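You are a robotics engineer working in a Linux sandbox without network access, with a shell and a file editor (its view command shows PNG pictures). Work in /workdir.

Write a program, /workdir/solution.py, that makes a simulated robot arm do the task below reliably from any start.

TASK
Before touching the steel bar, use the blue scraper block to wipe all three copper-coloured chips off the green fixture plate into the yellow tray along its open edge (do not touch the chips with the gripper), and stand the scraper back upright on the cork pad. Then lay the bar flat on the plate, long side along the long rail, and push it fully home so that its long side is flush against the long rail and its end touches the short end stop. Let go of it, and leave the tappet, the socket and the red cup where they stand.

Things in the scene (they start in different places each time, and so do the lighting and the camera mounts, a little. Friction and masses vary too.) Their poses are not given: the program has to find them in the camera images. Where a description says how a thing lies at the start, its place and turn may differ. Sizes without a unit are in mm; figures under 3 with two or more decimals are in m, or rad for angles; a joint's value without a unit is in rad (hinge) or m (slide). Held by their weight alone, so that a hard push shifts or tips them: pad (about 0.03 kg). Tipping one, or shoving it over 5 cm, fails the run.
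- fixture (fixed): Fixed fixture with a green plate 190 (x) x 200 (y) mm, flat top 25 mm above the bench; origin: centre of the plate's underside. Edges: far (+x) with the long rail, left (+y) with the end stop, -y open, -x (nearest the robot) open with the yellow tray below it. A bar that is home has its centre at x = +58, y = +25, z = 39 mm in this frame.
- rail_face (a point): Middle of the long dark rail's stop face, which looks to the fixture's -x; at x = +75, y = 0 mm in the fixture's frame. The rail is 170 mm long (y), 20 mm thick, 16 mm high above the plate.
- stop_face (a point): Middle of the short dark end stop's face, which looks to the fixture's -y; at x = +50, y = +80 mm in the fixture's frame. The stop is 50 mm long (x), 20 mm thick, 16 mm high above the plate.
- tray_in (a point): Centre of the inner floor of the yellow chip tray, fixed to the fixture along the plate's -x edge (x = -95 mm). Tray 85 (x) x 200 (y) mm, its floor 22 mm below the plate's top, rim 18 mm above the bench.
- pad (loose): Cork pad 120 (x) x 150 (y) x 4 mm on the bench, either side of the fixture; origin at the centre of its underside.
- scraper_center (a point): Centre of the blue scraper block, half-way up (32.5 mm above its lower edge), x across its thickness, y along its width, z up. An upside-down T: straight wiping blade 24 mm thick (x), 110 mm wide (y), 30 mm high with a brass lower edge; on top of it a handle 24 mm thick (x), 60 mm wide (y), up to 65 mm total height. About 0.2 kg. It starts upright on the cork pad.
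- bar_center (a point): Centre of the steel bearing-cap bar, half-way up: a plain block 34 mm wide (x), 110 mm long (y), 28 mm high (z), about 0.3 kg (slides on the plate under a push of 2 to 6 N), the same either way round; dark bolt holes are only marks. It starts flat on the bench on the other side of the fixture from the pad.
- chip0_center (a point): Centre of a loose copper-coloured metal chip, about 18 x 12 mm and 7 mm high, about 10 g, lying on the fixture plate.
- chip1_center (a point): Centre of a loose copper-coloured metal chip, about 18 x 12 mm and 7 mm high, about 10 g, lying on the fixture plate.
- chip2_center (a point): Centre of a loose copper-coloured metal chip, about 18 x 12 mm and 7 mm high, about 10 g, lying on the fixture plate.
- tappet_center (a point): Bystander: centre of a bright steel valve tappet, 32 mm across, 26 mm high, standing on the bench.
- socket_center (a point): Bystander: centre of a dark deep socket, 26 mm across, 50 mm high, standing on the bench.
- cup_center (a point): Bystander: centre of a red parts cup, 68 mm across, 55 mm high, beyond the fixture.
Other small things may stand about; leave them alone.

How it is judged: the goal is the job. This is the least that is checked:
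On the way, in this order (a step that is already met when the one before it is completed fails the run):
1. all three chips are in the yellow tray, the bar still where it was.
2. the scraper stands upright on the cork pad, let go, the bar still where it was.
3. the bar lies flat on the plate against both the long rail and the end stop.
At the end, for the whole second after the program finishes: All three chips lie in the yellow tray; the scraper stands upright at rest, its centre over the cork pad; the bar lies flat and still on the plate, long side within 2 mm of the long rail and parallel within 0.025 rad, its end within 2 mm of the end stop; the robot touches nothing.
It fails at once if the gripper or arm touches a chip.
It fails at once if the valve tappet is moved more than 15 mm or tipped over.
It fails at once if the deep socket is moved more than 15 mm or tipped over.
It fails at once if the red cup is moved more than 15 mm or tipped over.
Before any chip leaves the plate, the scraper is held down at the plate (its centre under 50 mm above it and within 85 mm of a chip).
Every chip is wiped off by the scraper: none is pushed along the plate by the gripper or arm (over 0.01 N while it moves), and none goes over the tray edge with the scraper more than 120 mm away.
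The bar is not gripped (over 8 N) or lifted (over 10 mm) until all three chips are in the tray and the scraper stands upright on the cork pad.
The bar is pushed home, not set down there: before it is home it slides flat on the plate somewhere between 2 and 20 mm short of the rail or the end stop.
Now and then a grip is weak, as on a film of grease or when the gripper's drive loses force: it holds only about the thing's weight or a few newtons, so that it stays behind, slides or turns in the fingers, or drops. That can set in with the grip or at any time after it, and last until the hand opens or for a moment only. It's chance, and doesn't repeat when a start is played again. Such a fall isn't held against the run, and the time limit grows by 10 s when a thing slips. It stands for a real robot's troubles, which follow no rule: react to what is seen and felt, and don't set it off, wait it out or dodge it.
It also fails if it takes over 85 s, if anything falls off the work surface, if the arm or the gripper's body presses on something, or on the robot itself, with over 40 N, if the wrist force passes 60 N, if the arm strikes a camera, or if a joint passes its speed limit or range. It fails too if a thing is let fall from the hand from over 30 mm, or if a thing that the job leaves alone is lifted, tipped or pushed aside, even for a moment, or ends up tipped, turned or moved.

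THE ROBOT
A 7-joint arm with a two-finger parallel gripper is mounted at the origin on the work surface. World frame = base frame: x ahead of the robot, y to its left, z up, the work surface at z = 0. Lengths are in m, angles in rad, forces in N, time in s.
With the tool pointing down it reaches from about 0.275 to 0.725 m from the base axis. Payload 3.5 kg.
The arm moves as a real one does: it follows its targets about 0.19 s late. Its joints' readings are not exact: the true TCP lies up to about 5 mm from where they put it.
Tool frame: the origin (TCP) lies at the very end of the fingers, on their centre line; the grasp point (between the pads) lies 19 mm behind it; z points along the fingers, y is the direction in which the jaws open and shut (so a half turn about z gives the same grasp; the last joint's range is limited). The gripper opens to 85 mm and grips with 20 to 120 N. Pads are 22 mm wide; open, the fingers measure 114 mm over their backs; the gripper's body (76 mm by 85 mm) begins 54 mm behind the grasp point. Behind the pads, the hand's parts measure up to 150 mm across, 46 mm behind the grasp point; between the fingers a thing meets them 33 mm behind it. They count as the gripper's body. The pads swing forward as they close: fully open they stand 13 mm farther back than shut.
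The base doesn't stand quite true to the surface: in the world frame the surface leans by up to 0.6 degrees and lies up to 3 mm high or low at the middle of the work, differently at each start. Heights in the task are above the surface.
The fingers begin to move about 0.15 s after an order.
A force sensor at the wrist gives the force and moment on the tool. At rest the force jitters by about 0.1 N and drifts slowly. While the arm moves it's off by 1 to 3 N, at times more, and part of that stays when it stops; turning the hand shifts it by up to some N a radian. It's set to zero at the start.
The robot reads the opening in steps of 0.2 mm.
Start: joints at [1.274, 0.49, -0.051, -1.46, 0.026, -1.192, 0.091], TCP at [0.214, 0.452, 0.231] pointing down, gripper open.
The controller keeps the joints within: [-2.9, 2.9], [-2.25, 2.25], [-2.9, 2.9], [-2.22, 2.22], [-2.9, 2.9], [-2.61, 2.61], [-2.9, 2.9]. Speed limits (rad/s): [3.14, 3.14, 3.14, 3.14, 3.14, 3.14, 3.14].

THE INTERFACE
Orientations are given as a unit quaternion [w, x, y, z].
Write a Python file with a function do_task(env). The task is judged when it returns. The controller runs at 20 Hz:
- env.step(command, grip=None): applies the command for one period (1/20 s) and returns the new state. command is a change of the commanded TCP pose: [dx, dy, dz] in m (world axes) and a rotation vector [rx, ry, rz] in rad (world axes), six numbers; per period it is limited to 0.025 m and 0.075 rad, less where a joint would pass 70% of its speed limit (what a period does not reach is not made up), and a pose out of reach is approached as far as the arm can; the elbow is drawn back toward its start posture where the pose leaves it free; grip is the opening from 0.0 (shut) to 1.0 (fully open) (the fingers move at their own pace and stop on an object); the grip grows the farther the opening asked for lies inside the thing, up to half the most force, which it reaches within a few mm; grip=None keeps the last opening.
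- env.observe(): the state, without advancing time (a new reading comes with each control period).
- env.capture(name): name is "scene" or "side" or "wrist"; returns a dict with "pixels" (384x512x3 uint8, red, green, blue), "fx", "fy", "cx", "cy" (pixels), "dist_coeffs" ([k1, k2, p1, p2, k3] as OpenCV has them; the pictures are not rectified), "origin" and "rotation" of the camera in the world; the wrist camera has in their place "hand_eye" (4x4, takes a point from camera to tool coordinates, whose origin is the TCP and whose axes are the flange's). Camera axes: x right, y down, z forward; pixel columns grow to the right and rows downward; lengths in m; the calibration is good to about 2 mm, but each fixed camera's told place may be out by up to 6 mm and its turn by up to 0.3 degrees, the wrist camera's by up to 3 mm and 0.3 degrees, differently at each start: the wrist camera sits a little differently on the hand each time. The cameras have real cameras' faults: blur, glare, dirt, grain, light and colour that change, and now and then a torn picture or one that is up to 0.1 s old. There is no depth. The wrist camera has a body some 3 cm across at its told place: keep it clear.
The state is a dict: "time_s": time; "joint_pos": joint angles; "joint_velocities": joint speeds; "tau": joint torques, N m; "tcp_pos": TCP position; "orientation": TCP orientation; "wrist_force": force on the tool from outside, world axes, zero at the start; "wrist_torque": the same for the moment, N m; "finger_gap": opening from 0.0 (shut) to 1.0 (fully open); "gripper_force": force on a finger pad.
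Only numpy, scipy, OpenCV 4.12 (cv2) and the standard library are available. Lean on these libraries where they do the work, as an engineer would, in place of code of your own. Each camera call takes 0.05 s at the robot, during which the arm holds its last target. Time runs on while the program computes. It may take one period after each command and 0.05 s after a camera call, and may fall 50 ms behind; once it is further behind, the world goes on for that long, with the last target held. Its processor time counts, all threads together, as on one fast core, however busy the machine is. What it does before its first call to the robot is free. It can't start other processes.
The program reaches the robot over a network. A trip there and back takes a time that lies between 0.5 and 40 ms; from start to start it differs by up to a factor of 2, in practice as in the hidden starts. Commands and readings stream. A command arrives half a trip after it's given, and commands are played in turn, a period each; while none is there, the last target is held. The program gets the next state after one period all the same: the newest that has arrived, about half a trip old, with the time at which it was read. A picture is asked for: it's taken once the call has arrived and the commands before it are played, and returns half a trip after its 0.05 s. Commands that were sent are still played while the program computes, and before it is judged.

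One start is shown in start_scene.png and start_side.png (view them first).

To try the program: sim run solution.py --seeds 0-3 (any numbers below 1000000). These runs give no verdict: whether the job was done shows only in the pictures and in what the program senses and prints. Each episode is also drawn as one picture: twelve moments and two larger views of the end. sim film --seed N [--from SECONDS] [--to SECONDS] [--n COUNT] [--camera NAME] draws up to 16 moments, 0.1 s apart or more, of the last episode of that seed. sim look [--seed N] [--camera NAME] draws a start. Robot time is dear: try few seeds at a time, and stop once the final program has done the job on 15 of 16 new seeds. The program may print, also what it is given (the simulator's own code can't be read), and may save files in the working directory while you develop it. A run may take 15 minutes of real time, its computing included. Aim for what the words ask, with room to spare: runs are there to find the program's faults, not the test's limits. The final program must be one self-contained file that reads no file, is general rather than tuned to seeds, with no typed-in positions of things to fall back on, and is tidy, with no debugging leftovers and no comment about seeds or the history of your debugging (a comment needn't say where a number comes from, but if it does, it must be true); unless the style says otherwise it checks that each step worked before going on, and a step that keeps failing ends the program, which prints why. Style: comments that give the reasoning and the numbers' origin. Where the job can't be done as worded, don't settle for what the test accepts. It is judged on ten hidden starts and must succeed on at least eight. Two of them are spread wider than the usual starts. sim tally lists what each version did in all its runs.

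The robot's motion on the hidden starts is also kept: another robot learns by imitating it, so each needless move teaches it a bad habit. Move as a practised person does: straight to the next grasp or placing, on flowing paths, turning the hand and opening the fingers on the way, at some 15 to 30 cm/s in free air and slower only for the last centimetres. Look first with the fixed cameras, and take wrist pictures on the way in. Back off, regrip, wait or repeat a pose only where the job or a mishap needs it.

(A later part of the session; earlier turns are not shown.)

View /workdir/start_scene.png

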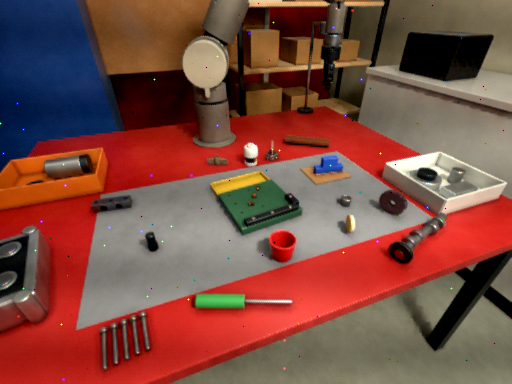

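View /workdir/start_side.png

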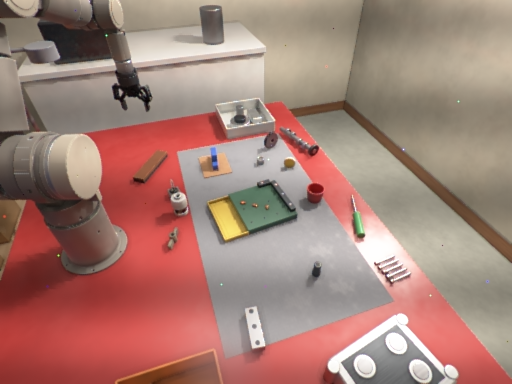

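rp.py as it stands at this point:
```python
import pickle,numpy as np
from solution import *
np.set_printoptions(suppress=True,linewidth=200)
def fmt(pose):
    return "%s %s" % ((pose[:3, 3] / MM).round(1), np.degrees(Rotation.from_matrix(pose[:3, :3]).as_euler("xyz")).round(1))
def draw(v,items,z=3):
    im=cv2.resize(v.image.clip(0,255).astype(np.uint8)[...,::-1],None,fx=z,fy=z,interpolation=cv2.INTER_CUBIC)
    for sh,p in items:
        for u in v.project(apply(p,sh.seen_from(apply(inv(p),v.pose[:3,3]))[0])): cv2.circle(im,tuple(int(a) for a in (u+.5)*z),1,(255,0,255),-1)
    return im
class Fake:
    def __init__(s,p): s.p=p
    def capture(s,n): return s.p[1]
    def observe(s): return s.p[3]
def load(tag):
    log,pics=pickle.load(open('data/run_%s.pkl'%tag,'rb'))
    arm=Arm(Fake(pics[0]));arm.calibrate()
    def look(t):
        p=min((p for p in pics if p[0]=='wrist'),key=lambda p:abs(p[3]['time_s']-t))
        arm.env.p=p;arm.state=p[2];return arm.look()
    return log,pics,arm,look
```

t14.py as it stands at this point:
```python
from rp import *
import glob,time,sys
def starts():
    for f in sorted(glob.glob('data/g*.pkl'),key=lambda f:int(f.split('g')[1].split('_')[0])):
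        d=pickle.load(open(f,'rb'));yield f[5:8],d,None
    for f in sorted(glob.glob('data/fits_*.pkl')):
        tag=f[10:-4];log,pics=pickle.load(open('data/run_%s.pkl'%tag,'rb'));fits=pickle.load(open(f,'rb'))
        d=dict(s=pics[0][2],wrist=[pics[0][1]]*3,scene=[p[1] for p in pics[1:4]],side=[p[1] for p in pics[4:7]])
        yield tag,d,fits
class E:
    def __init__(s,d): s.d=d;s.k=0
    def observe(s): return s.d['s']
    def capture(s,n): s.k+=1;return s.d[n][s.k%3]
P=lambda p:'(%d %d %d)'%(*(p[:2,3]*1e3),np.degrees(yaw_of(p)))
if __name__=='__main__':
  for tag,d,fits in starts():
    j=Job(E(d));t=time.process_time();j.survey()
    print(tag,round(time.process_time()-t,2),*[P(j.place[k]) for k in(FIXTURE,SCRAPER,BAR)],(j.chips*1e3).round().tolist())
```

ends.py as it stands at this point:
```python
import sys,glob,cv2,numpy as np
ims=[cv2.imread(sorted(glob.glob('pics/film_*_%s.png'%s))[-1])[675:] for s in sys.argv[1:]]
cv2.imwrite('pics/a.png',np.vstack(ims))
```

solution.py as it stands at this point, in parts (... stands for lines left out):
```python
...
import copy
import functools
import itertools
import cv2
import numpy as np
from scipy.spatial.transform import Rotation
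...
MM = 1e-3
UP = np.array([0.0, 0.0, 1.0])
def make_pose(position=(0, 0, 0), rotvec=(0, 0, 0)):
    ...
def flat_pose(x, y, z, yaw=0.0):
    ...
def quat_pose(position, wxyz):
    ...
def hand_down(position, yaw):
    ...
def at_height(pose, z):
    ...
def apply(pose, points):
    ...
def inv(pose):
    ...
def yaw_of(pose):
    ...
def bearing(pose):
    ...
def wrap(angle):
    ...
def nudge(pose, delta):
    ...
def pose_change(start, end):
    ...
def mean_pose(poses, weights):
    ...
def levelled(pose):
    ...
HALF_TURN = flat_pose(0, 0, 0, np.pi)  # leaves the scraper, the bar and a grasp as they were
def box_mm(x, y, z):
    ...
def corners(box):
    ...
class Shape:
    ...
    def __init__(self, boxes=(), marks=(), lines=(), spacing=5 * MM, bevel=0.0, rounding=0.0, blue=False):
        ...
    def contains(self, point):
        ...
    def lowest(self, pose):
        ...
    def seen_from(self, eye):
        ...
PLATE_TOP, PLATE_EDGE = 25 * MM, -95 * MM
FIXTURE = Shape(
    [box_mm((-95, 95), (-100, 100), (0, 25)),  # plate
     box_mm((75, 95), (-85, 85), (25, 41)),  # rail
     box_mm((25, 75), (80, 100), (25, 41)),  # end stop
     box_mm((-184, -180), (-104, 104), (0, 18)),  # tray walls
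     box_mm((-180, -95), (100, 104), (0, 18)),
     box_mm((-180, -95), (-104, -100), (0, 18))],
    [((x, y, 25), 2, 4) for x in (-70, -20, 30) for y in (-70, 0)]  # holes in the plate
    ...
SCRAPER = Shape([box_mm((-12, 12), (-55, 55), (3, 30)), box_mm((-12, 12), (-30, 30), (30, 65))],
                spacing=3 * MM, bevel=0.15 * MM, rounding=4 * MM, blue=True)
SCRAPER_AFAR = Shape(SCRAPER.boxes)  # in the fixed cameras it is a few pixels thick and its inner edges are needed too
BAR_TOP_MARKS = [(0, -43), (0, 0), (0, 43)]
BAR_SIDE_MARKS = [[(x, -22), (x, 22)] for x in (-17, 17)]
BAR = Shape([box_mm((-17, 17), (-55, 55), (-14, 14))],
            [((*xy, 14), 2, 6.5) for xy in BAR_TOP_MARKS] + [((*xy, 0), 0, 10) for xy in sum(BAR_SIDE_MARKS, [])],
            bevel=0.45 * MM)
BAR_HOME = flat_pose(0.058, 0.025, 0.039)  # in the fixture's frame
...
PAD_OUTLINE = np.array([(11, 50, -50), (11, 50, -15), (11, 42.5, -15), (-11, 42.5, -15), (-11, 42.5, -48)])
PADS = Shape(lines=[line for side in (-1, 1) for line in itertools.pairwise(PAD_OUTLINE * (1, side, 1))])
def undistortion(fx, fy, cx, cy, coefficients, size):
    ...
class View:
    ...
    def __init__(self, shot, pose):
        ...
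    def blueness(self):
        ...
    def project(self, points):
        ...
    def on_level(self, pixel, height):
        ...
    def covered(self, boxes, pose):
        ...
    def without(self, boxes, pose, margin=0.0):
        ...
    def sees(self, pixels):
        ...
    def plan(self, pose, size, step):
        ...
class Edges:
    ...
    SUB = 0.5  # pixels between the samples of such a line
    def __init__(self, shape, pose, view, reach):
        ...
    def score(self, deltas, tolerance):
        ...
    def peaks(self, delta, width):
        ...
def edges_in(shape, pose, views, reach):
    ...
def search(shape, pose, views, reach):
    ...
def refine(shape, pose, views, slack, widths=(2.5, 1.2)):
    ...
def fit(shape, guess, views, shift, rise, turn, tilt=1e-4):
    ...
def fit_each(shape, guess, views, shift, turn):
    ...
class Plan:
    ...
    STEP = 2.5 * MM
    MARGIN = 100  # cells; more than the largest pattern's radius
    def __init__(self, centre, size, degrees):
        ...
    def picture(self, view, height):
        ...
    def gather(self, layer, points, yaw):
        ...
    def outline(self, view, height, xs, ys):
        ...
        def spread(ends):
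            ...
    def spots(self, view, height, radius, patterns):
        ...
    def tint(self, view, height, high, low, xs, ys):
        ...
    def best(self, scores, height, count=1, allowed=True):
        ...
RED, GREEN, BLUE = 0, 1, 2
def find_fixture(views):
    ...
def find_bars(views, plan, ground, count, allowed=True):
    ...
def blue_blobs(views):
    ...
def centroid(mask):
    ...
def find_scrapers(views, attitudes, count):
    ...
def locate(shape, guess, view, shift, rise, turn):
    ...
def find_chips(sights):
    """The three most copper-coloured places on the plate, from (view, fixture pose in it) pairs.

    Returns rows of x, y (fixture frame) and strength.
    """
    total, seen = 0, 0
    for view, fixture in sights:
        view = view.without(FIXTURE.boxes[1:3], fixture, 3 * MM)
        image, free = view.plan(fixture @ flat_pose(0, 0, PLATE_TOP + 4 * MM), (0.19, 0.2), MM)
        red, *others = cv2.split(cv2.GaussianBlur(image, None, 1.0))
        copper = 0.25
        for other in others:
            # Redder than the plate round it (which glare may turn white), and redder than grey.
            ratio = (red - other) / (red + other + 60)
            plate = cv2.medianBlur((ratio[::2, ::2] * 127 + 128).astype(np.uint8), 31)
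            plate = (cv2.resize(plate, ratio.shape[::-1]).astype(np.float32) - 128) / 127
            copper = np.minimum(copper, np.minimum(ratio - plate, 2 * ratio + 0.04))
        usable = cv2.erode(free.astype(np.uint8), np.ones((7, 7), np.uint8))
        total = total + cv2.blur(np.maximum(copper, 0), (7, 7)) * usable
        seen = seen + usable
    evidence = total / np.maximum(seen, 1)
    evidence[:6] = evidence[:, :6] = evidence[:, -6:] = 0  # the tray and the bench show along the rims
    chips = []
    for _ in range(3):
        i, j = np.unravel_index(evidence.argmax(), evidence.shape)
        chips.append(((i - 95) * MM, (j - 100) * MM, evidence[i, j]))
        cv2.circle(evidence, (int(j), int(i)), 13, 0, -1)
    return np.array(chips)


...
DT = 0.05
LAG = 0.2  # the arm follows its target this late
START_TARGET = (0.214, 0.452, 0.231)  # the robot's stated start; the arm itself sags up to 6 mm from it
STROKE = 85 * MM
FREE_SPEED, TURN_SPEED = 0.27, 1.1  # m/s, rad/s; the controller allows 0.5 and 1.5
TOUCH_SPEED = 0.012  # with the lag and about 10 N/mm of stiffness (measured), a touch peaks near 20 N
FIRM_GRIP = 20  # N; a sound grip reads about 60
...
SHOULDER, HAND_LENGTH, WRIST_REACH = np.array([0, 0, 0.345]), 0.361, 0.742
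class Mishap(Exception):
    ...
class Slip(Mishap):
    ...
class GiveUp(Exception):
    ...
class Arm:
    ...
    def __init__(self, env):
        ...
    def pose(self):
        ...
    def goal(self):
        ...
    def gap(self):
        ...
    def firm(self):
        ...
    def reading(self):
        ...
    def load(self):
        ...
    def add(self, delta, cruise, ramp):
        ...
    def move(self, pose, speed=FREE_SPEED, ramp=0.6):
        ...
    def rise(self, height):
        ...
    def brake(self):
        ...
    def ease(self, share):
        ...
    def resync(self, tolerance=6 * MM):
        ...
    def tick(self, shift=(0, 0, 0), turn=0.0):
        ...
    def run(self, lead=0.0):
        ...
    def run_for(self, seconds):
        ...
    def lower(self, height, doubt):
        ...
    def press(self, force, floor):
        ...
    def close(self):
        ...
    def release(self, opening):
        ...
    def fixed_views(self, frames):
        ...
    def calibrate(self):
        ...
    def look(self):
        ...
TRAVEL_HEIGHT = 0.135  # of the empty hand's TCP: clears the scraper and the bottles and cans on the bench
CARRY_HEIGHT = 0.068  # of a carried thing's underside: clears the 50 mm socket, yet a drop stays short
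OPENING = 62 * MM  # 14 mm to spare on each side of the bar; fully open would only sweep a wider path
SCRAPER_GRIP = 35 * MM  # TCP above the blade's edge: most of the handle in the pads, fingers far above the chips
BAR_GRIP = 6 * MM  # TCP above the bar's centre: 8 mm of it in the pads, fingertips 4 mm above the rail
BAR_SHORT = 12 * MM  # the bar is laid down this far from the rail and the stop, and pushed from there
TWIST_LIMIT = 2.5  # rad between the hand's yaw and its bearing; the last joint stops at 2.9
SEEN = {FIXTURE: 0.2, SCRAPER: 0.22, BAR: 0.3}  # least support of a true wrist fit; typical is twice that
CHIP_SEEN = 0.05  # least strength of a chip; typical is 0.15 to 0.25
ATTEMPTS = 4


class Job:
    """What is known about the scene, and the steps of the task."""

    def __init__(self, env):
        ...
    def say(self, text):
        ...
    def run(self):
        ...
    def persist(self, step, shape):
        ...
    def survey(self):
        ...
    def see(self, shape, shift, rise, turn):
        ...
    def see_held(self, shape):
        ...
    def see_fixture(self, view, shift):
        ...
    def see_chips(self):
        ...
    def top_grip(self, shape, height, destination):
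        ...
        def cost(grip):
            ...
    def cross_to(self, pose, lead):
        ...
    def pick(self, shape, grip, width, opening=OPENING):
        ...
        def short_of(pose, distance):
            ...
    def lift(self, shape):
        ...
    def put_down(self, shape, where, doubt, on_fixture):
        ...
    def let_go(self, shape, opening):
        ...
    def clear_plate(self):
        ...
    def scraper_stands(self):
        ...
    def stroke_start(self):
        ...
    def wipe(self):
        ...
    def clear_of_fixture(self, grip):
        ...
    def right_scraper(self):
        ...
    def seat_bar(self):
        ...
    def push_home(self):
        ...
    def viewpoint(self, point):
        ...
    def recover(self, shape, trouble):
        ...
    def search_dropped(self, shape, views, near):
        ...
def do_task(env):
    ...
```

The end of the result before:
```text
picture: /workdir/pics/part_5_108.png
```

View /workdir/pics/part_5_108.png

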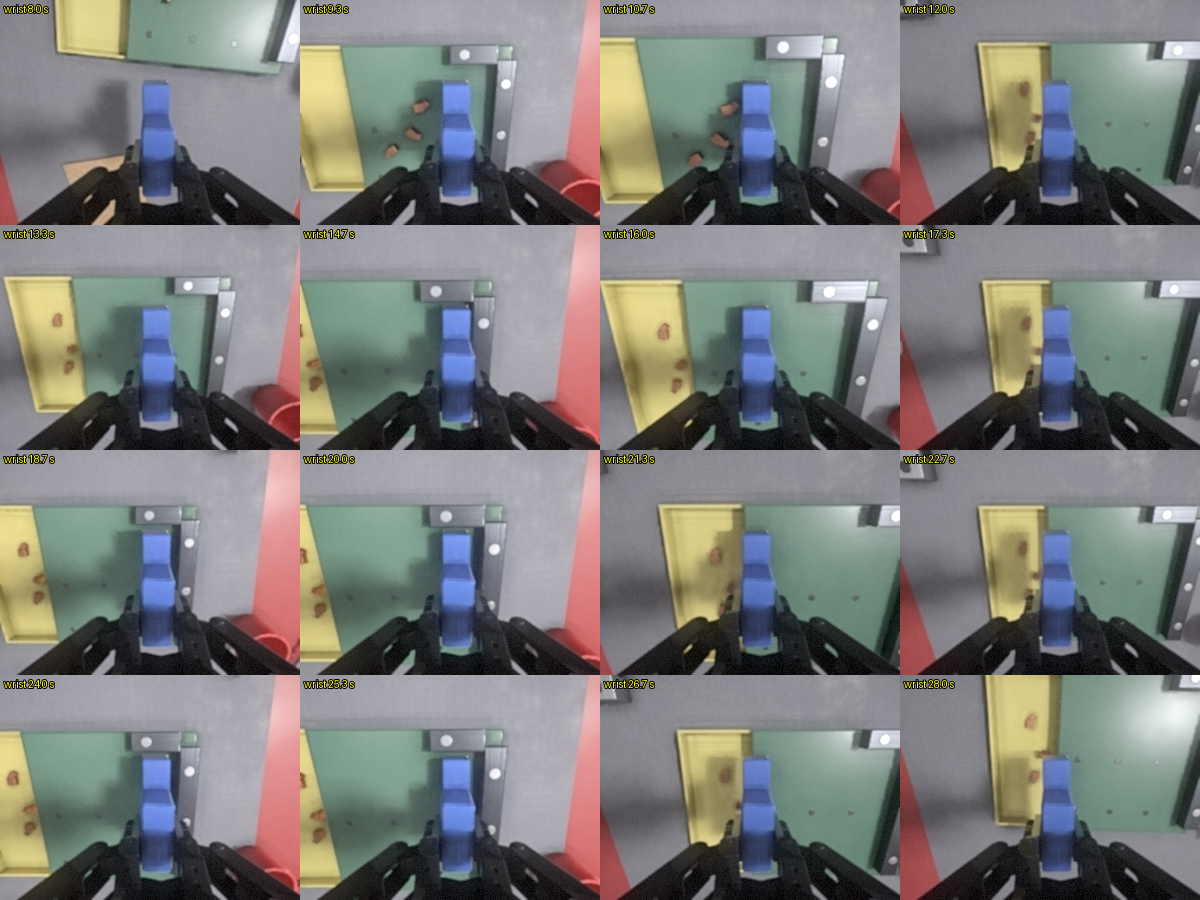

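```bash
cd /workdir && sim run dev.py --seeds 108 2>&1 | grep -v drawn
```

```text
seed 108: ran (28.43 s, 0.37 s of it while the program computed)
  peaks (forces smoothed over 0.04 s; joint_speed as a share of its limit): {'wrist_N': 16.37, 'joint_speed': 0.32}
  printed:
    tag 20058 None
      touch True -1.6;  touch True -2.9;  touch True -2.8;  touch True -2.9;Stopped: 1 chip(s) still on the plate after 4 strokes.
      sup P0.44 F0.45 F0.44 A0.46 A0.42 B0.48 B0.23 B0.29 B0.12 B0.31 B0.26 S0.61 S0.66 S0.68 S0.68 S0.36 S0.60 S0.57 S0.49 F0.38 S0.46 S0.47 S0.45 F0.42 S0.45 S0.49 S0.45 F0.42 S0.43 S0.48 S0.46 F0.42 S0.43 S0.48
1 run
```

```bash
cd /workdir && cat > t17.py <<'E'
from rp import *
log,pics,arm,look=load('20058');fits=pickle.load(open('data/fits_20058.pkl','rb'))
F=[levelled(p) for t,n,p,u in fits if n=='F' and t>5][0];seen=[p for t,n,p,u in fits if n=='F'][:2]
print([(p[0],round(p[3]['time_s'],2)) for p in pics][7:24])
H=flat_pose(0,0,.034)@inv(hand_down((0,0,0),np.pi/2))
k=[i for i,p in enumerate(pics) if p[0]=='scene' and i>7][0]
S=[]
for i in(k-2,k-1):
    v,tool=look(pics[i][3]['time_s']);S.append((v.without(SCRAPER.boxes,tool@inv(hand_down((0,0,.035),-np.pi/2)),.003),F))
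for i,f in zip((k,k+1),seen):
    sh=pics[i][1];S.append((View(sh,quat_pose(sh['origin'],sh['rotation'])),f))
ims=[]
for v,f in S:
    print((find_chips([(v,f)])*1e3).round().tolist())
    im,fr=v.without(FIXTURE.boxes[1:3],f,.003).plan(f@flat_pose(0,0,.029),(.19,.2),MM);im=im*(.4+.6*fr[...,None])
    ims.append(np.vstack([cv2.resize(v.image,(402,302)),cv2.resize(im,None,fx=2,fy=2)])[...,::-1].clip(0,255).astype(np.uint8))
cv2.imwrite('pics/a.png',np.hstack(ims))
E
python t17.py
```

View /workdir/pics/a.png

```text
[('wrist', 4.44), ('wrist', 5.47), ('wrist', 6.7), ('wrist', 8.78), ('wrist', 11.6), ('wrist', 12.03), ('scene', 12.1), ('side', 12.18), ('wrist', 13.51), ('wrist', 16.64), ('wrist', 17.07), ('scene', 17.14), ('side', 17.22), ('wrist', 18.45), ('wrist', 21.52), ('wrist', 21.95), ('scene', 22.02)]
[[14.0, 84.0, 73.0], [0.0, 94.0, 12.0], [40.0, -85.0, 1.0]]
[[14.0, 94.0, 79.0], [63.0, 71.0, 53.0], [13.0, 81.0, 49.0]]
[[-89.0, 45.0, 28.0], [-89.0, -75.0, 12.0], [-89.0, -4.0, 9.0]]
[[-89.0, 1.0, 33.0], [-89.0, 15.0, 2.0], [-76.0, 0.0, 1.0]]
```

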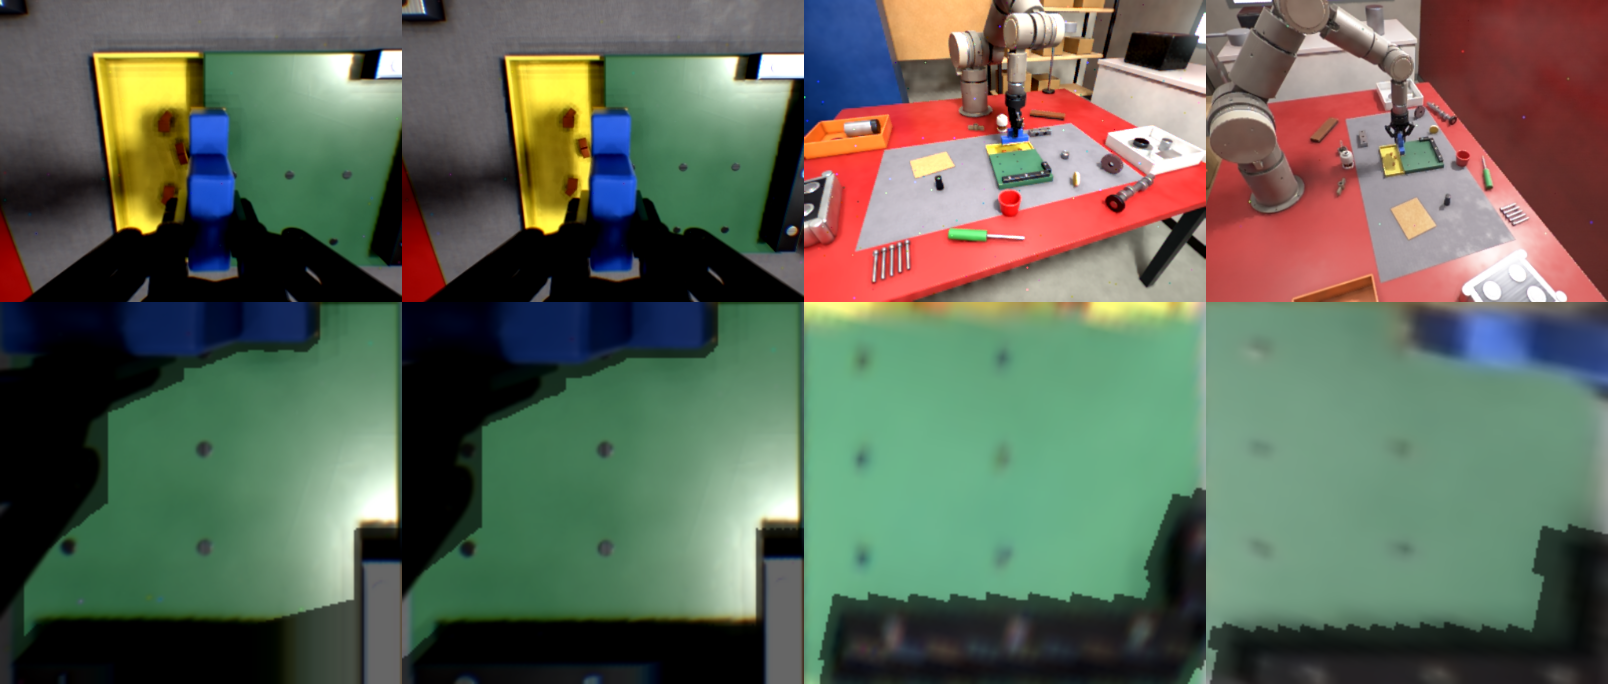

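```bash
cd /workdir && cat > t18.py <<'E'
from t14 import *
import os,solution
if not os.path.exists('data/chipset.pkl'):
    D=[]
    for tag,d,fits in starts():
        a=Arm(E(d));vs=a.fixed_views(3);seen,_,_=find_fixture(vs);D.append(('survey',tag,list(zip(vs,seen))))
    for f in sorted(glob.glob('data/fits_*.pkl')):
        tag=f[10:-4];fits=pickle.load(open(f,'rb'));log,pics,arm,look=load(tag)
        Fs=[(t,levelled(p)) for t,n,p,u in fits if n=='F' and t>3 and u>.2]
        if not Fs: continue
        t0,F=Fs[0]
        for p in pics:
            st=p[3]
            if p[0]!='wrist' or st['time_s']<t0-.1 or not 22<st['finger_gap']*85<26 or st['gripper_force']<20: continue
            v,tool=look(st['time_s']);loc=apply(inv(F),tool[:3,3])
            if abs(loc[1])>.05 or loc[0]<-.11: continue
            v=v.without(SCRAPER.boxes,tool@inv(hand_down((0,0,.035),-np.pi/2)),.005)
            if abs(st['time_s']-t0)<.15: D.append(('before',tag,[(v,F)]))
            elif loc[0]<-.07: D.append(('after',tag,[(v,F)]))
    pickle.dump(D,open('data/chipset.pkl','wb'))
D=pickle.load(open('data/chipset.pkl','rb'))
for kind in('survey','before','after'):
    print(kind,*['%s:%s'%(tag,'/'.join('%d'%(1e3*c) for c in (lambda r:r[:,2] if kind=='before' else r[2:,2] if kind=='survey' else r[:1,2])(find_chips(s)))) for k,tag,s in D if k==kind])
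E
python t18.py
```

```text
survey g0_:191 g1_:144 g2_:229 g3_:186 g4_:210 g5_:196 g6_:143 g7_:189 g8_:205 g9_:232 g10:219 g11:223 14895:208 14896:181 14898:220 14899:235 20058:214 20345:240 22386:193 22388:232 22392:219 22395:226 28145:181 29864:200 29865:185 29866:159 29868:201 6728:205 6729:213 6731:118
before 14895:250/250/165 14896:250/250/250 14898:250/250/250 14899:250/224/147 20058:250/250/250 20345:250/250/153 22386:46/36/33 22388:250/235/234 22392:250/250/230 22395:250/238/116 28145:250/250/250 29864:250/250/236 29865:250/250/250 29866:250/250/223 29868:250/250/250 6728:250/154/104 6729:250/250/239 6731:250/250/208
after 14895:1 14896:1 14898:13 14899:24 20058:73 20058:79 20058:85 20058:73 20058:83 20058:74 20058:83 20058:70 20345:34 22386:0 22388:0 22392:1 22395:3 28145:1 29864:8 29865:39 29866:0 29868:28 6728:2 6729:21 6731:1
```

```bash
cd /workdir && cat > t19.py <<'E'
from t14 import *
D=pickle.load(open('data/chipset.pkl','rb'));ims=[]
for want in [('before','22386'),('before','6728'),('before','22395'),('survey','6731'),('after','22386'),('after','20345'),('after','29865'),('after','29868')]:
    s=[s for k,t,s in D if (k,t)==want][0];r=find_chips(s);v,f=s[0];print(want,(r*1e3).round().tolist())
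    im,fr=v.without(FIXTURE.boxes[1:3],f,.003).plan(f@flat_pose(0,0,.029),(.19,.2),MM);im=im*(.4+.6*fr[...,None])
    ims.append(cv2.resize(im,None,fx=2,fy=2)[...,::-1].clip(0,255).astype(np.uint8))
cv2.imwrite('pics/a.png',np.vstack([np.hstack(ims[:4]),np.hstack(ims[4:])]))
E
python t19.py
```

View /workdir/pics/a.png

```text
('before', '22386') [[-38.0, 37.0, 47.0], [-68.0, 0.0, 37.0], [-23.0, 13.0, 33.0]]
('before', '6728') [[-39.0, 35.0, 250.0], [-58.0, -29.0, 155.0], [-44.0, 7.0, 105.0]]
('before', '22395') [[-23.0, 27.0, 250.0], [-33.0, -30.0, 239.0], [-49.0, 1.0, 116.0]]
('survey', '6731') [[-61.0, 28.0, 225.0], [-12.0, -30.0, 169.0], [-17.0, 1.0, 118.0]]
('after', '22386') [[27.0, -64.0, 1.0], [24.0, 0.0, 1.0], [-95.0, -100.0, 0.0]]
('after', '20345') [[-41.0, 56.0, 34.0], [-43.0, 43.0, 20.0], [-30.0, 63.0, 17.0]]
('after', '29865') [[-24.0, 8.0, 40.0], [31.0, -31.0, 38.0], [-12.0, 14.0, 37.0]]
('after', '29868') [[-30.0, -1.0, 28.0], [-19.0, 10.0, 26.0], [62.0, -64.0, 24.0]]
```

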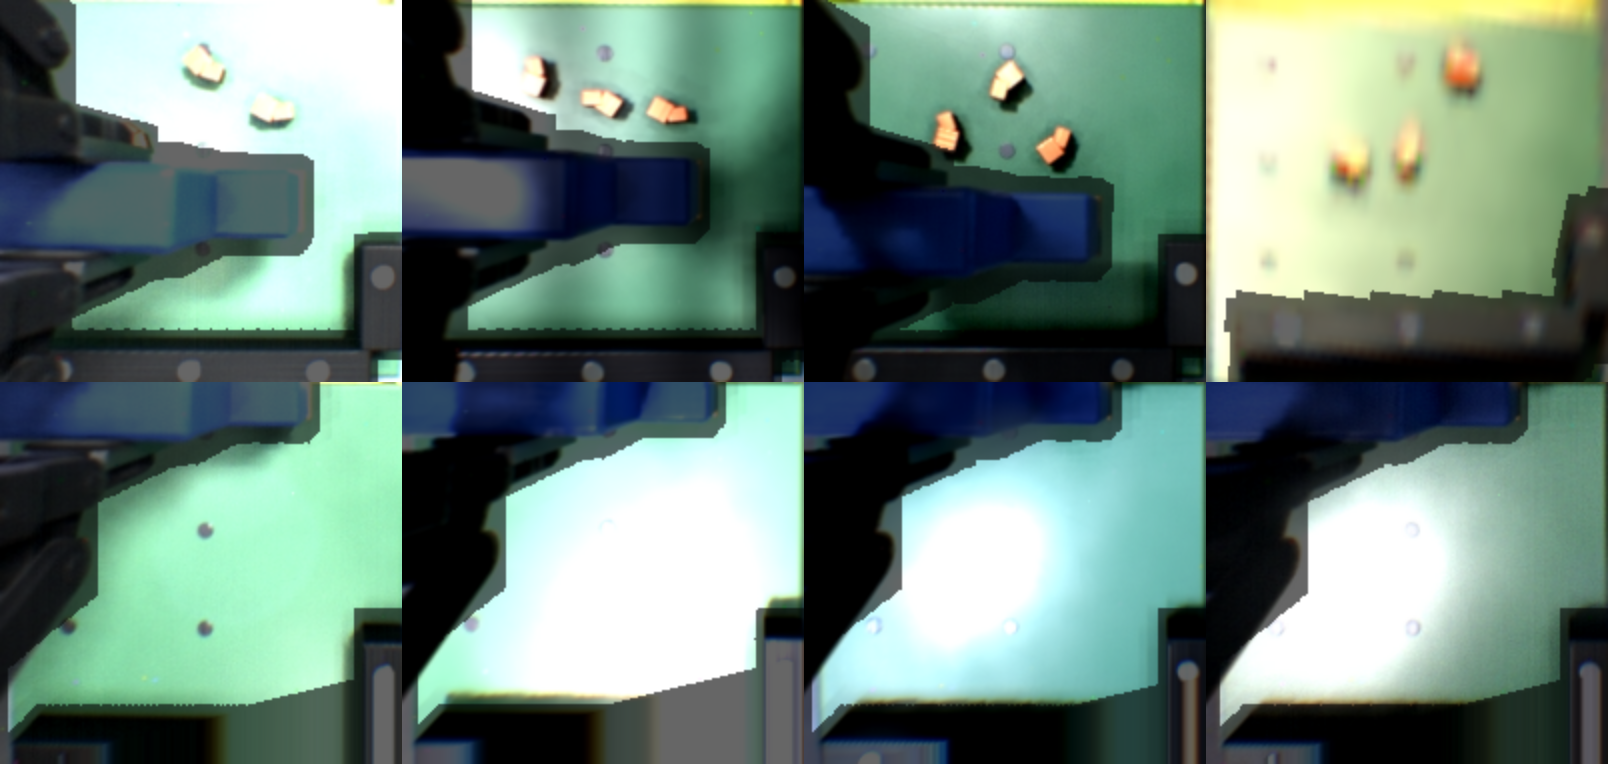

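```bash
cd /workdir && python - <<'E'
s=open('solution.py').read()
def rep(a,b):
    global s
    assert s.count(a)==1,a
    s=s.replace(a,b)
rep('''        red, *others = cv2.split(cv2.GaussianBlur(image, None, 1.0))
''','''        image = cv2.GaussianBlur(image, None, 1.0)
        red, *others = cv2.split(image)
''')
rep('''        usable = cv2.erode(free.astype(np.uint8), np.ones((7, 7), np.uint8))
''','''        # Where glare has burnt the picture white, its faint tint is the lamp's: leave that to the other views.
        unburnt = cv2.blur(((225 - image.min(-1)) / 50).clip(0, 1), (7, 7))
        usable = cv2.erode(free.astype(np.uint8), np.ones((7, 7), np.uint8)) * unburnt
''')
open('solution.py','w').write(s)
E
python t18.py; python - <<'E'
import sys;sys.path.insert(0,'/workdir')
from t14 import *
D=pickle.load(open('/workdir/data/chipset.pkl','rb'))
print([(find_chips(s)[0]*1e3).round().tolist() for k,t,s in D if (k,t)==('after','20058')])
# 4th-best place at the survey = phantom level of the fixed cameras
E
```

```text
survey g0_:191 g1_:211 g2_:229 g3_:186 g4_:210 g5_:197 g6_:157 g7_:189 g8_:205 g9_:232 g10:219 g11:223 14895:208 14896:181 14898:220 14899:235 20058:214 20345:240 22386:193 22388:232 22392:219 22395:226 28145:181 29864:200 29865:185 29866:159 29868:201 6728:205 6729:213 6731:117
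before 14895:250/250/165 14896:250/250/250 14898:250/250/250 14899:250/224/147 20058:250/250/250 20345:250/250/153 22386:24/19/10 22388:250/235/234 22392:250/250/230 22395:250/238/109 28145:250/250/250 29864:250/250/236 29865:250/250/250 29866:250/250/223 29868:250/250/250 6728:250/146/81 6729:250/250/239 6731:250/250/208
after 14895:1 14896:1 14898:13 14899:24 20058:51 20058:61 20058:61 20058:62 20058:61 20058:64 20058:62 20058:60 20345:3 22386:0 22388:0 22392:1 22395:3 28145:1 29864:8 29865:7 29866:0 29868:17 6728:2 6729:21 6731:1
[[14.0, 84.0, 51.0], [14.0, 94.0, 62.0], [14.0, 91.0, 61.0], [14.0, 94.0, 62.0], [14.0, 91.0, 62.0], [14.0, 94.0, 64.0], [14.0, 91.0, 63.0], [14.0, 94.0, 61.0]]
```

```bash
cd /workdir && cat > t20.py <<'E'
from t14 import *
D=pickle.load(open('data/chipset.pkl','rb'))
s=[s for k,t,s in D if (k,t)==('after','20058')][1];v,f=s[0]
im,fr=v.without(FIXTURE.boxes[1:3],f,.003).plan(f@flat_pose(0,0,.029),(.19,.2),MM)
for i in range(100,122,2): print(i-95,[tuple(int(a) for a in im[i,j])+(int(fr[i,j]),) for j in(175,185,192,196,199)])
E
python t20.py
```

```text
5 [(198, 225, 199, 1), (236, 255, 235, 1), (254, 255, 254, 1), (255, 255, 249, 1), (69, 80, 52, 1)]
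7 [(202, 228, 203, 1), (243, 255, 243, 1), (255, 255, 255, 1), (255, 255, 253, 1), (72, 80, 50, 1)]
9 [(205, 230, 207, 1), (251, 255, 250, 1), (255, 255, 255, 1), (255, 255, 253, 1), (72, 76, 45, 1)]
11 [(210, 236, 212, 1), (254, 255, 238, 1), (255, 255, 250, 1), (255, 255, 250, 1), (68, 69, 38, 1)]
13 [(217, 240, 214, 1), (235, 219, 157, 1), (240, 226, 170, 1), (251, 241, 180, 1), (54, 52, 29, 1)]
15 [(218, 238, 211, 1), (98, 80, 51, 1), (107, 87, 56, 1), (124, 99, 60, 1), (27, 43, 32, 1)]
17 [(219, 238, 210, 1), (58, 63, 48, 1), (63, 66, 51, 1), (74, 76, 54, 1), (14, 36, 31, 1)]
19 [(221, 238, 211, 1), (47, 51, 34, 0), (50, 54, 40, 0), (57, 57, 36, 0), (3, 24, 25, 0)]
21 [(222, 241, 215, 1), (34, 34, 12, 0), (37, 37, 15, 0), (41, 38, 14, 0), (1, 19, 23, 0)]
23 [(227, 244, 216, 1), (4, 1, 0, 0), (4, 1, 0, 0), (3, 1, 0, 0), (1, 6, 13, 0)]
25 [(228, 243, 214, 1), (0, 0, 0, 0), (0, 0, 0, 0), (0, 0, 0, 0), (0, 1, 3, 0)]
```

```bash
cd /workdir && python - <<'E'
s=open('solution.py').read()
def rep(a,b):
    global s
    assert s.count(a)==1,a
    s=s.replace(a,b)
rep('''        # Where glare has burnt''','''        # The lens draws reddish fringes along bright edges, but narrower ones than a 12 mm chip.
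        copper = cv2.morphologyEx(copper, cv2.MORPH_OPEN, cv2.getStructuringElement(cv2.MORPH_ELLIPSE, (7, 7)))
        # Where glare has burnt''')
open('solution.py','w').write(s)
E
python t18.py;  python t14.py > new14b.txt; paste <(cut -d' ' -f1,12- new14.txt) <(cut -d' ' -f1,12- new14b.txt) | head -0; python - <<'E'
import re,numpy as np
L=lambda f:{l.split()[0]:np.array(eval(l[l.index('[['):])) for l in open('/workdir/'+f)}
a,b=L('new14.txt'),L('new14b.txt')
print([int(np.linalg.norm(a[k][:,None]-b[k][None],axis=2).min(1).max()) for k in a])
E
```

```text
survey g0_:173 g1_:210 g2_:218 g3_:179 g4_:196 g5_:191 g6_:146 g7_:177 g8_:187 g9_:228 g10:215 g11:217 14895:188 14896:171 14898:207 14899:229 20058:211 20345:232 22386:177 22388:227 22392:215 22395:220 28145:171 29864:187 29865:176 29866:127 29868:197 6728:190 6729:207 6731:105
before 14895:250/250/147 14896:250/250/250 14898:250/250/250 14899:250/210/139 20058:250/250/250 20345:250/248/137 22386:13/13/6 22388:250/213/207 22392:250/250/187 22395:250/201/50 28145:250/250/250 29864:250/250/236 29865:250/250/250 29866:250/250/184 29868:250/250/250 6728:250/77/40 6729:250/250/216 6731:250/250/207
after 14895:1 14896:0 14898:6 14899:22 20058:22 20058:27 20058:21 20058:24 20058:20 20058:14 20058:22 20058:17 20345:0 22386:0 22388:0 22392:1 22395:3 28145:0 29864:6 29865:2 29866:0 29868:8 6728:2 6729:0 6731:0
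[1, 8, 2, 1, 1, 1, 9, 1, 0, 0, 1, 0, 2, 0, 1, 0, 1, 1, 0, 1, 0, 0, 0, 0, 0, 0, 1, 1]
```

```bash
cd /workdir && cat > t19.py <<'E'
from t14 import *
import v2
D=pickle.load(open('data/chipset.pkl','rb'));ims=[]
for want in [('survey','g1_'),('survey','g6_')]:
    s=[s for k,t,s in D if (k,t)==want][0];r=find_chips(s);o=v2.find_chips(s);print(want,(r*1e3).round().tolist(),(o*1e3).round().tolist())
    for v,f in s:
        im,fr=v.without(FIXTURE.boxes[1:3],f,.003).plan(f@flat_pose(0,0,.029),(.19,.2),MM)
        im=cv2.resize(im,None,fx=2,fy=2)[...,::-1].clip(0,255).astype(np.uint8).copy()
        for rr,c in((r,(255,0,0)),(o,(0,0,0))):
            for x,y,_ in rr*1e3: cv2.circle(im,(int(2*(y+100)),int(2*(x+95))),3,c,-1)
        ims.append(im)
cv2.imwrite('pics/a.png',np.hstack(ims))
E
python t19.py
```

View /workdir/pics/a.png

```text
('survey', 'g1_') [[-28.0, 11.0, 250.0], [6.0, 35.0, 232.0], [-10.0, -27.0, 211.0]] [[-15.0, -32.0, 156.0], [-29.0, 3.0, 149.0], [8.0, 28.0, 144.0]]
('survey', 'g6_') [[-58.0, -24.0, 194.0], [-63.0, -8.0, 150.0], [-24.0, 25.0, 146.0]] [[-23.0, 25.0, 156.0], [-53.0, -25.0, 146.0], [-61.0, 1.0, 143.0]]
```

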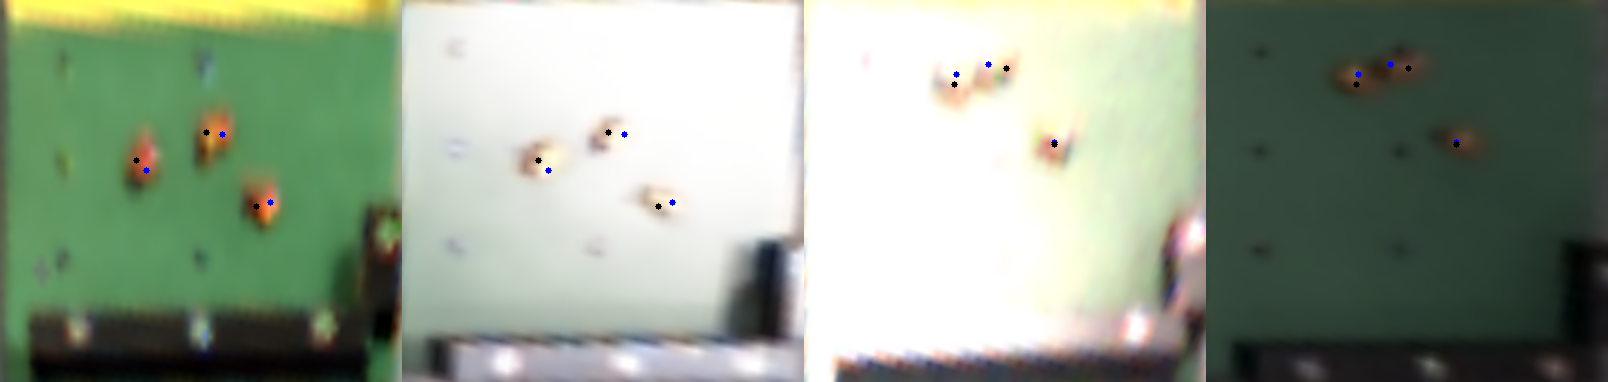

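```bash
cd /workdir && python - <<'E'
s=open('solution.py').read()
def rep(a,b):
    global s
    assert s.count(a)==1,a
    s=s.replace(a,b)
rep('''        # Where glare has burnt the picture white, its faint tint is the lamp's: leave that to the other views.
        unburnt = cv2.blur(((225 - image.min(-1)) / 50).clip(0, 1), (7, 7))
        usable = cv2.erode(free.astype(np.uint8), np.ones((7, 7), np.uint8)) * unburnt
''','''        copper *= ((240 - image.min(-1)) / 40).clip(0, 1)  # where glare has burnt it white, any tint is the lamp's
        usable = cv2.erode(free.astype(np.uint8), np.ones((7, 7), np.uint8))
''')
open('solution.py','w').write(s)
E
python t18.py;  python t14.py > new14b.txt; python - <<'E'
import re,numpy as np
L=lambda f:{l.split()[0]:np.array(eval(l[l.index('[['):])) for l in open('/workdir/'+f)}
a,b=L('new14.txt'),L('new14b.txt')
print([int(np.linalg.norm(a[k][:,None]-b[k][None],axis=2).min(1).max()) for k in a])
E
sed -n '/^def find_chips/,/return np.array(chips)/p' solution.py
```

```text
survey g0_:173 g1_:140 g2_:218 g3_:179 g4_:196 g5_:191 g6_:125 g7_:177 g8_:187 g9_:228 g10:215 g11:217 14895:188 14896:171 14898:207 14899:229 20058:211 20345:232 22386:177 22388:227 22392:215 22395:220 28145:171 29864:187 29865:176 29866:127 29868:197 6728:190 6729:207 6731:105
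before 14895:250/250/147 14896:250/250/250 14898:250/250/250 14899:250/210/139 20058:250/250/250 20345:250/248/137 22386:18/14/8 22388:250/213/207 22392:250/250/187 22395:250/201/50 28145:250/250/250 29864:250/250/236 29865:250/250/250 29866:250/250/184 29868:250/250/250 6728:250/80/41 6729:250/250/216 6731:250/250/207
after 14895:1 14896:0 14898:6 14899:22 20058:28 20058:30 20058:25 20058:26 20058:24 20058:15 20058:25 20058:19 20345:0 22386:0 22388:0 22392:1 22395:3 28145:0 29864:6 29865:2 29866:0 29868:12 6728:2 6729:0 6731:0
[1, 0, 2, 1, 1, 1, 11, 1, 0, 0, 1, 0, 2, 0, 1, 0, 1, 1, 0, 1, 0, 0, 0, 0, 0, 0, 1, 1]
def find_chips(sights):
    """The three most copper-coloured places on the plate, from (view, fixture pose in it) pairs.

    Returns rows of x, y (fixture frame) and strength.
    """
    total, seen = 0, 0
    for view, fixture in sights:
        view = view.without(FIXTURE.boxes[1:3], fixture, 3 * MM)
        image, free = view.plan(fixture @ flat_pose(0, 0, PLATE_TOP + 4 * MM), (0.19, 0.2), MM)
        image = cv2.GaussianBlur(image, None, 1.0)
        red, *others = cv2.split(image)
        copper = 0.25
        for other in others:
            # Redder than the plate round it (which glare may turn white), and redder than grey.
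            ratio = (red - other) / (red + other + 60)
            plate = cv2.medianBlur((ratio[::2, ::2] * 127 + 128).astype(np.uint8), 31)
            plate = (cv2.resize(plate, ratio.shape[::-1]).astype(np.float32) - 128) / 127
            copper = np.minimum(copper, np.minimum(ratio - plate, 2 * ratio + 0.04))
        # The lens draws reddish fringes along bright edges, but narrower ones than a 12 mm chip.
        copper = cv2.morphologyEx(copper, cv2.MORPH_OPEN, cv2.getStructuringElement(cv2.MORPH_ELLIPSE, (7, 7)))
        copper *= ((240 - image.min(-1)) / 40).clip(0, 1)  # where glare has burnt it white, any tint is the lamp's
        usable = cv2.erode(free.astype(np.uint8), np.ones((7, 7), np.uint8))
        total = total + cv2.blur(np.maximum(copper, 0), (7, 7)) * usable
        seen = seen + usable
    evidence = total / np.maximum(seen, 1)
    evidence[:6] = evidence[:, :6] = evidence[:, -6:] = 0  # the tray and the bench show along the rims
    chips = []
    for _ in range(3):
        i, j = np.unravel_index(evidence.argmax(), evidence.shape)
        chips.append(((i - 95) * MM, (j - 100) * MM, evidence[i, j]))
        cv2.circle(evidence, (int(j), int(i)), 13, 0, -1)
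    return np.array(chips)
```

```bash
cd /workdir && sed -i 's/cv2.circle(evidence, (int(j), int(i)), 13, 0, -1)/cv2.circle(evidence, (int(j), int(i)), 16, 0, -1)  # nearly a chip'"'"'s length, so none is found twice/; s/^CHIP_SEEN = 0.05  # least strength of a chip; typical is 0.15 to 0.25/CHIP_SEEN = 0.06  # least strength of a chip; chips measured mostly 0.1 to 0.25, glare up to 0.03/' solution.py && python t18.py | head -1 && python t14.py > new14b.txt; python - <<'E'
import re,numpy as np
L=lambda f:{l.split()[0]:np.array(eval(l[l.index('[['):])) for l in open('/workdir/'+f)}
a,b=L('new14.txt'),L('new14b.txt')
print([int(np.linalg.norm(a[k][:,None]-b[k][None],axis=2).min(1).max()) for k in a])
E
awk 'length>120' solution.py; sim run solution.py --seeds 112-115 2>&1 | grep -v drawn; python ends.py 112 113 114 115
```

View /workdir/pics/a.png

```text
survey g0_:173 g1_:140 g2_:218 g3_:179 g4_:196 g5_:191 g6_:124 g7_:177 g8_:187 g9_:228 g10:215 g11:217 14895:188 14896:171 14898:207 14899:229 20058:211 20345:232 22386:177 22388:227 22392:215 22395:220 28145:171 29864:187 29865:176 29866:127 29868:197 6728:190 6729:207 6731:105
[1, 0, 2, 1, 1, 1, 0, 1, 0, 0, 1, 0, 2, 0, 1, 0, 1, 1, 0, 1, 0, 0, 0, 0, 0, 0, 1, 1]
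seed 112: ran (27.47 s, 1.07 s of it while the program computed)
  peaks (forces smoothed over 0.04 s; joint_speed as a share of its limit): {'wrist_N': 19.63, 'joint_speed': 0.26}
  printed:
     10.4 s  the plate is clear
     14.2 s  the scraper stands on its pad
     26.2 s  the bar is home: 0.3 mm from the rail, -0.2 mm from the stop, 0.001 rad askew
seed 113: ran (29.91 s, 1.19 s of it while the program computed)
  peaks (forces smoothed over 0.04 s; joint_speed as a share of its limit): {'wrist_N': 18.13, 'joint_speed': 0.32}
  printed:
     12.5 s  the plate is clear
     16.3 s  the scraper stands on its pad
     28.6 s  the bar is home: -0.3 mm from the rail, -0.2 mm from the stop, -0.000 rad askew
seed 114: ran (27.67 s, 1.27 s of it while the program computed)
  peaks (forces smoothed over 0.04 s; joint_speed as a share of its limit): {'wrist_N': 22.75, 'joint_speed': 0.33}
  printed:
     10.8 s  the plate is clear
     15.0 s  the scraper stands on its pad
     26.4 s  the bar is home: -0.0 mm from the rail, -0.2 mm from the stop, 0.001 rad askew
seed 115: ran (28.77 s, 0.78 s of it while the program computed)
  peaks (forces smoothed over 0.04 s; joint_speed as a share of its limit): {'wrist_N': 24.25, 'joint_speed': 0.32}
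  printed:
     12.2 s  the plate is clear
     16.3 s  the scraper stands on its pad
     27.5 s  the bar is home: -0.3 mm from the rail, -0.3 mm from the stop, 0.001 rad askew
4 run
```

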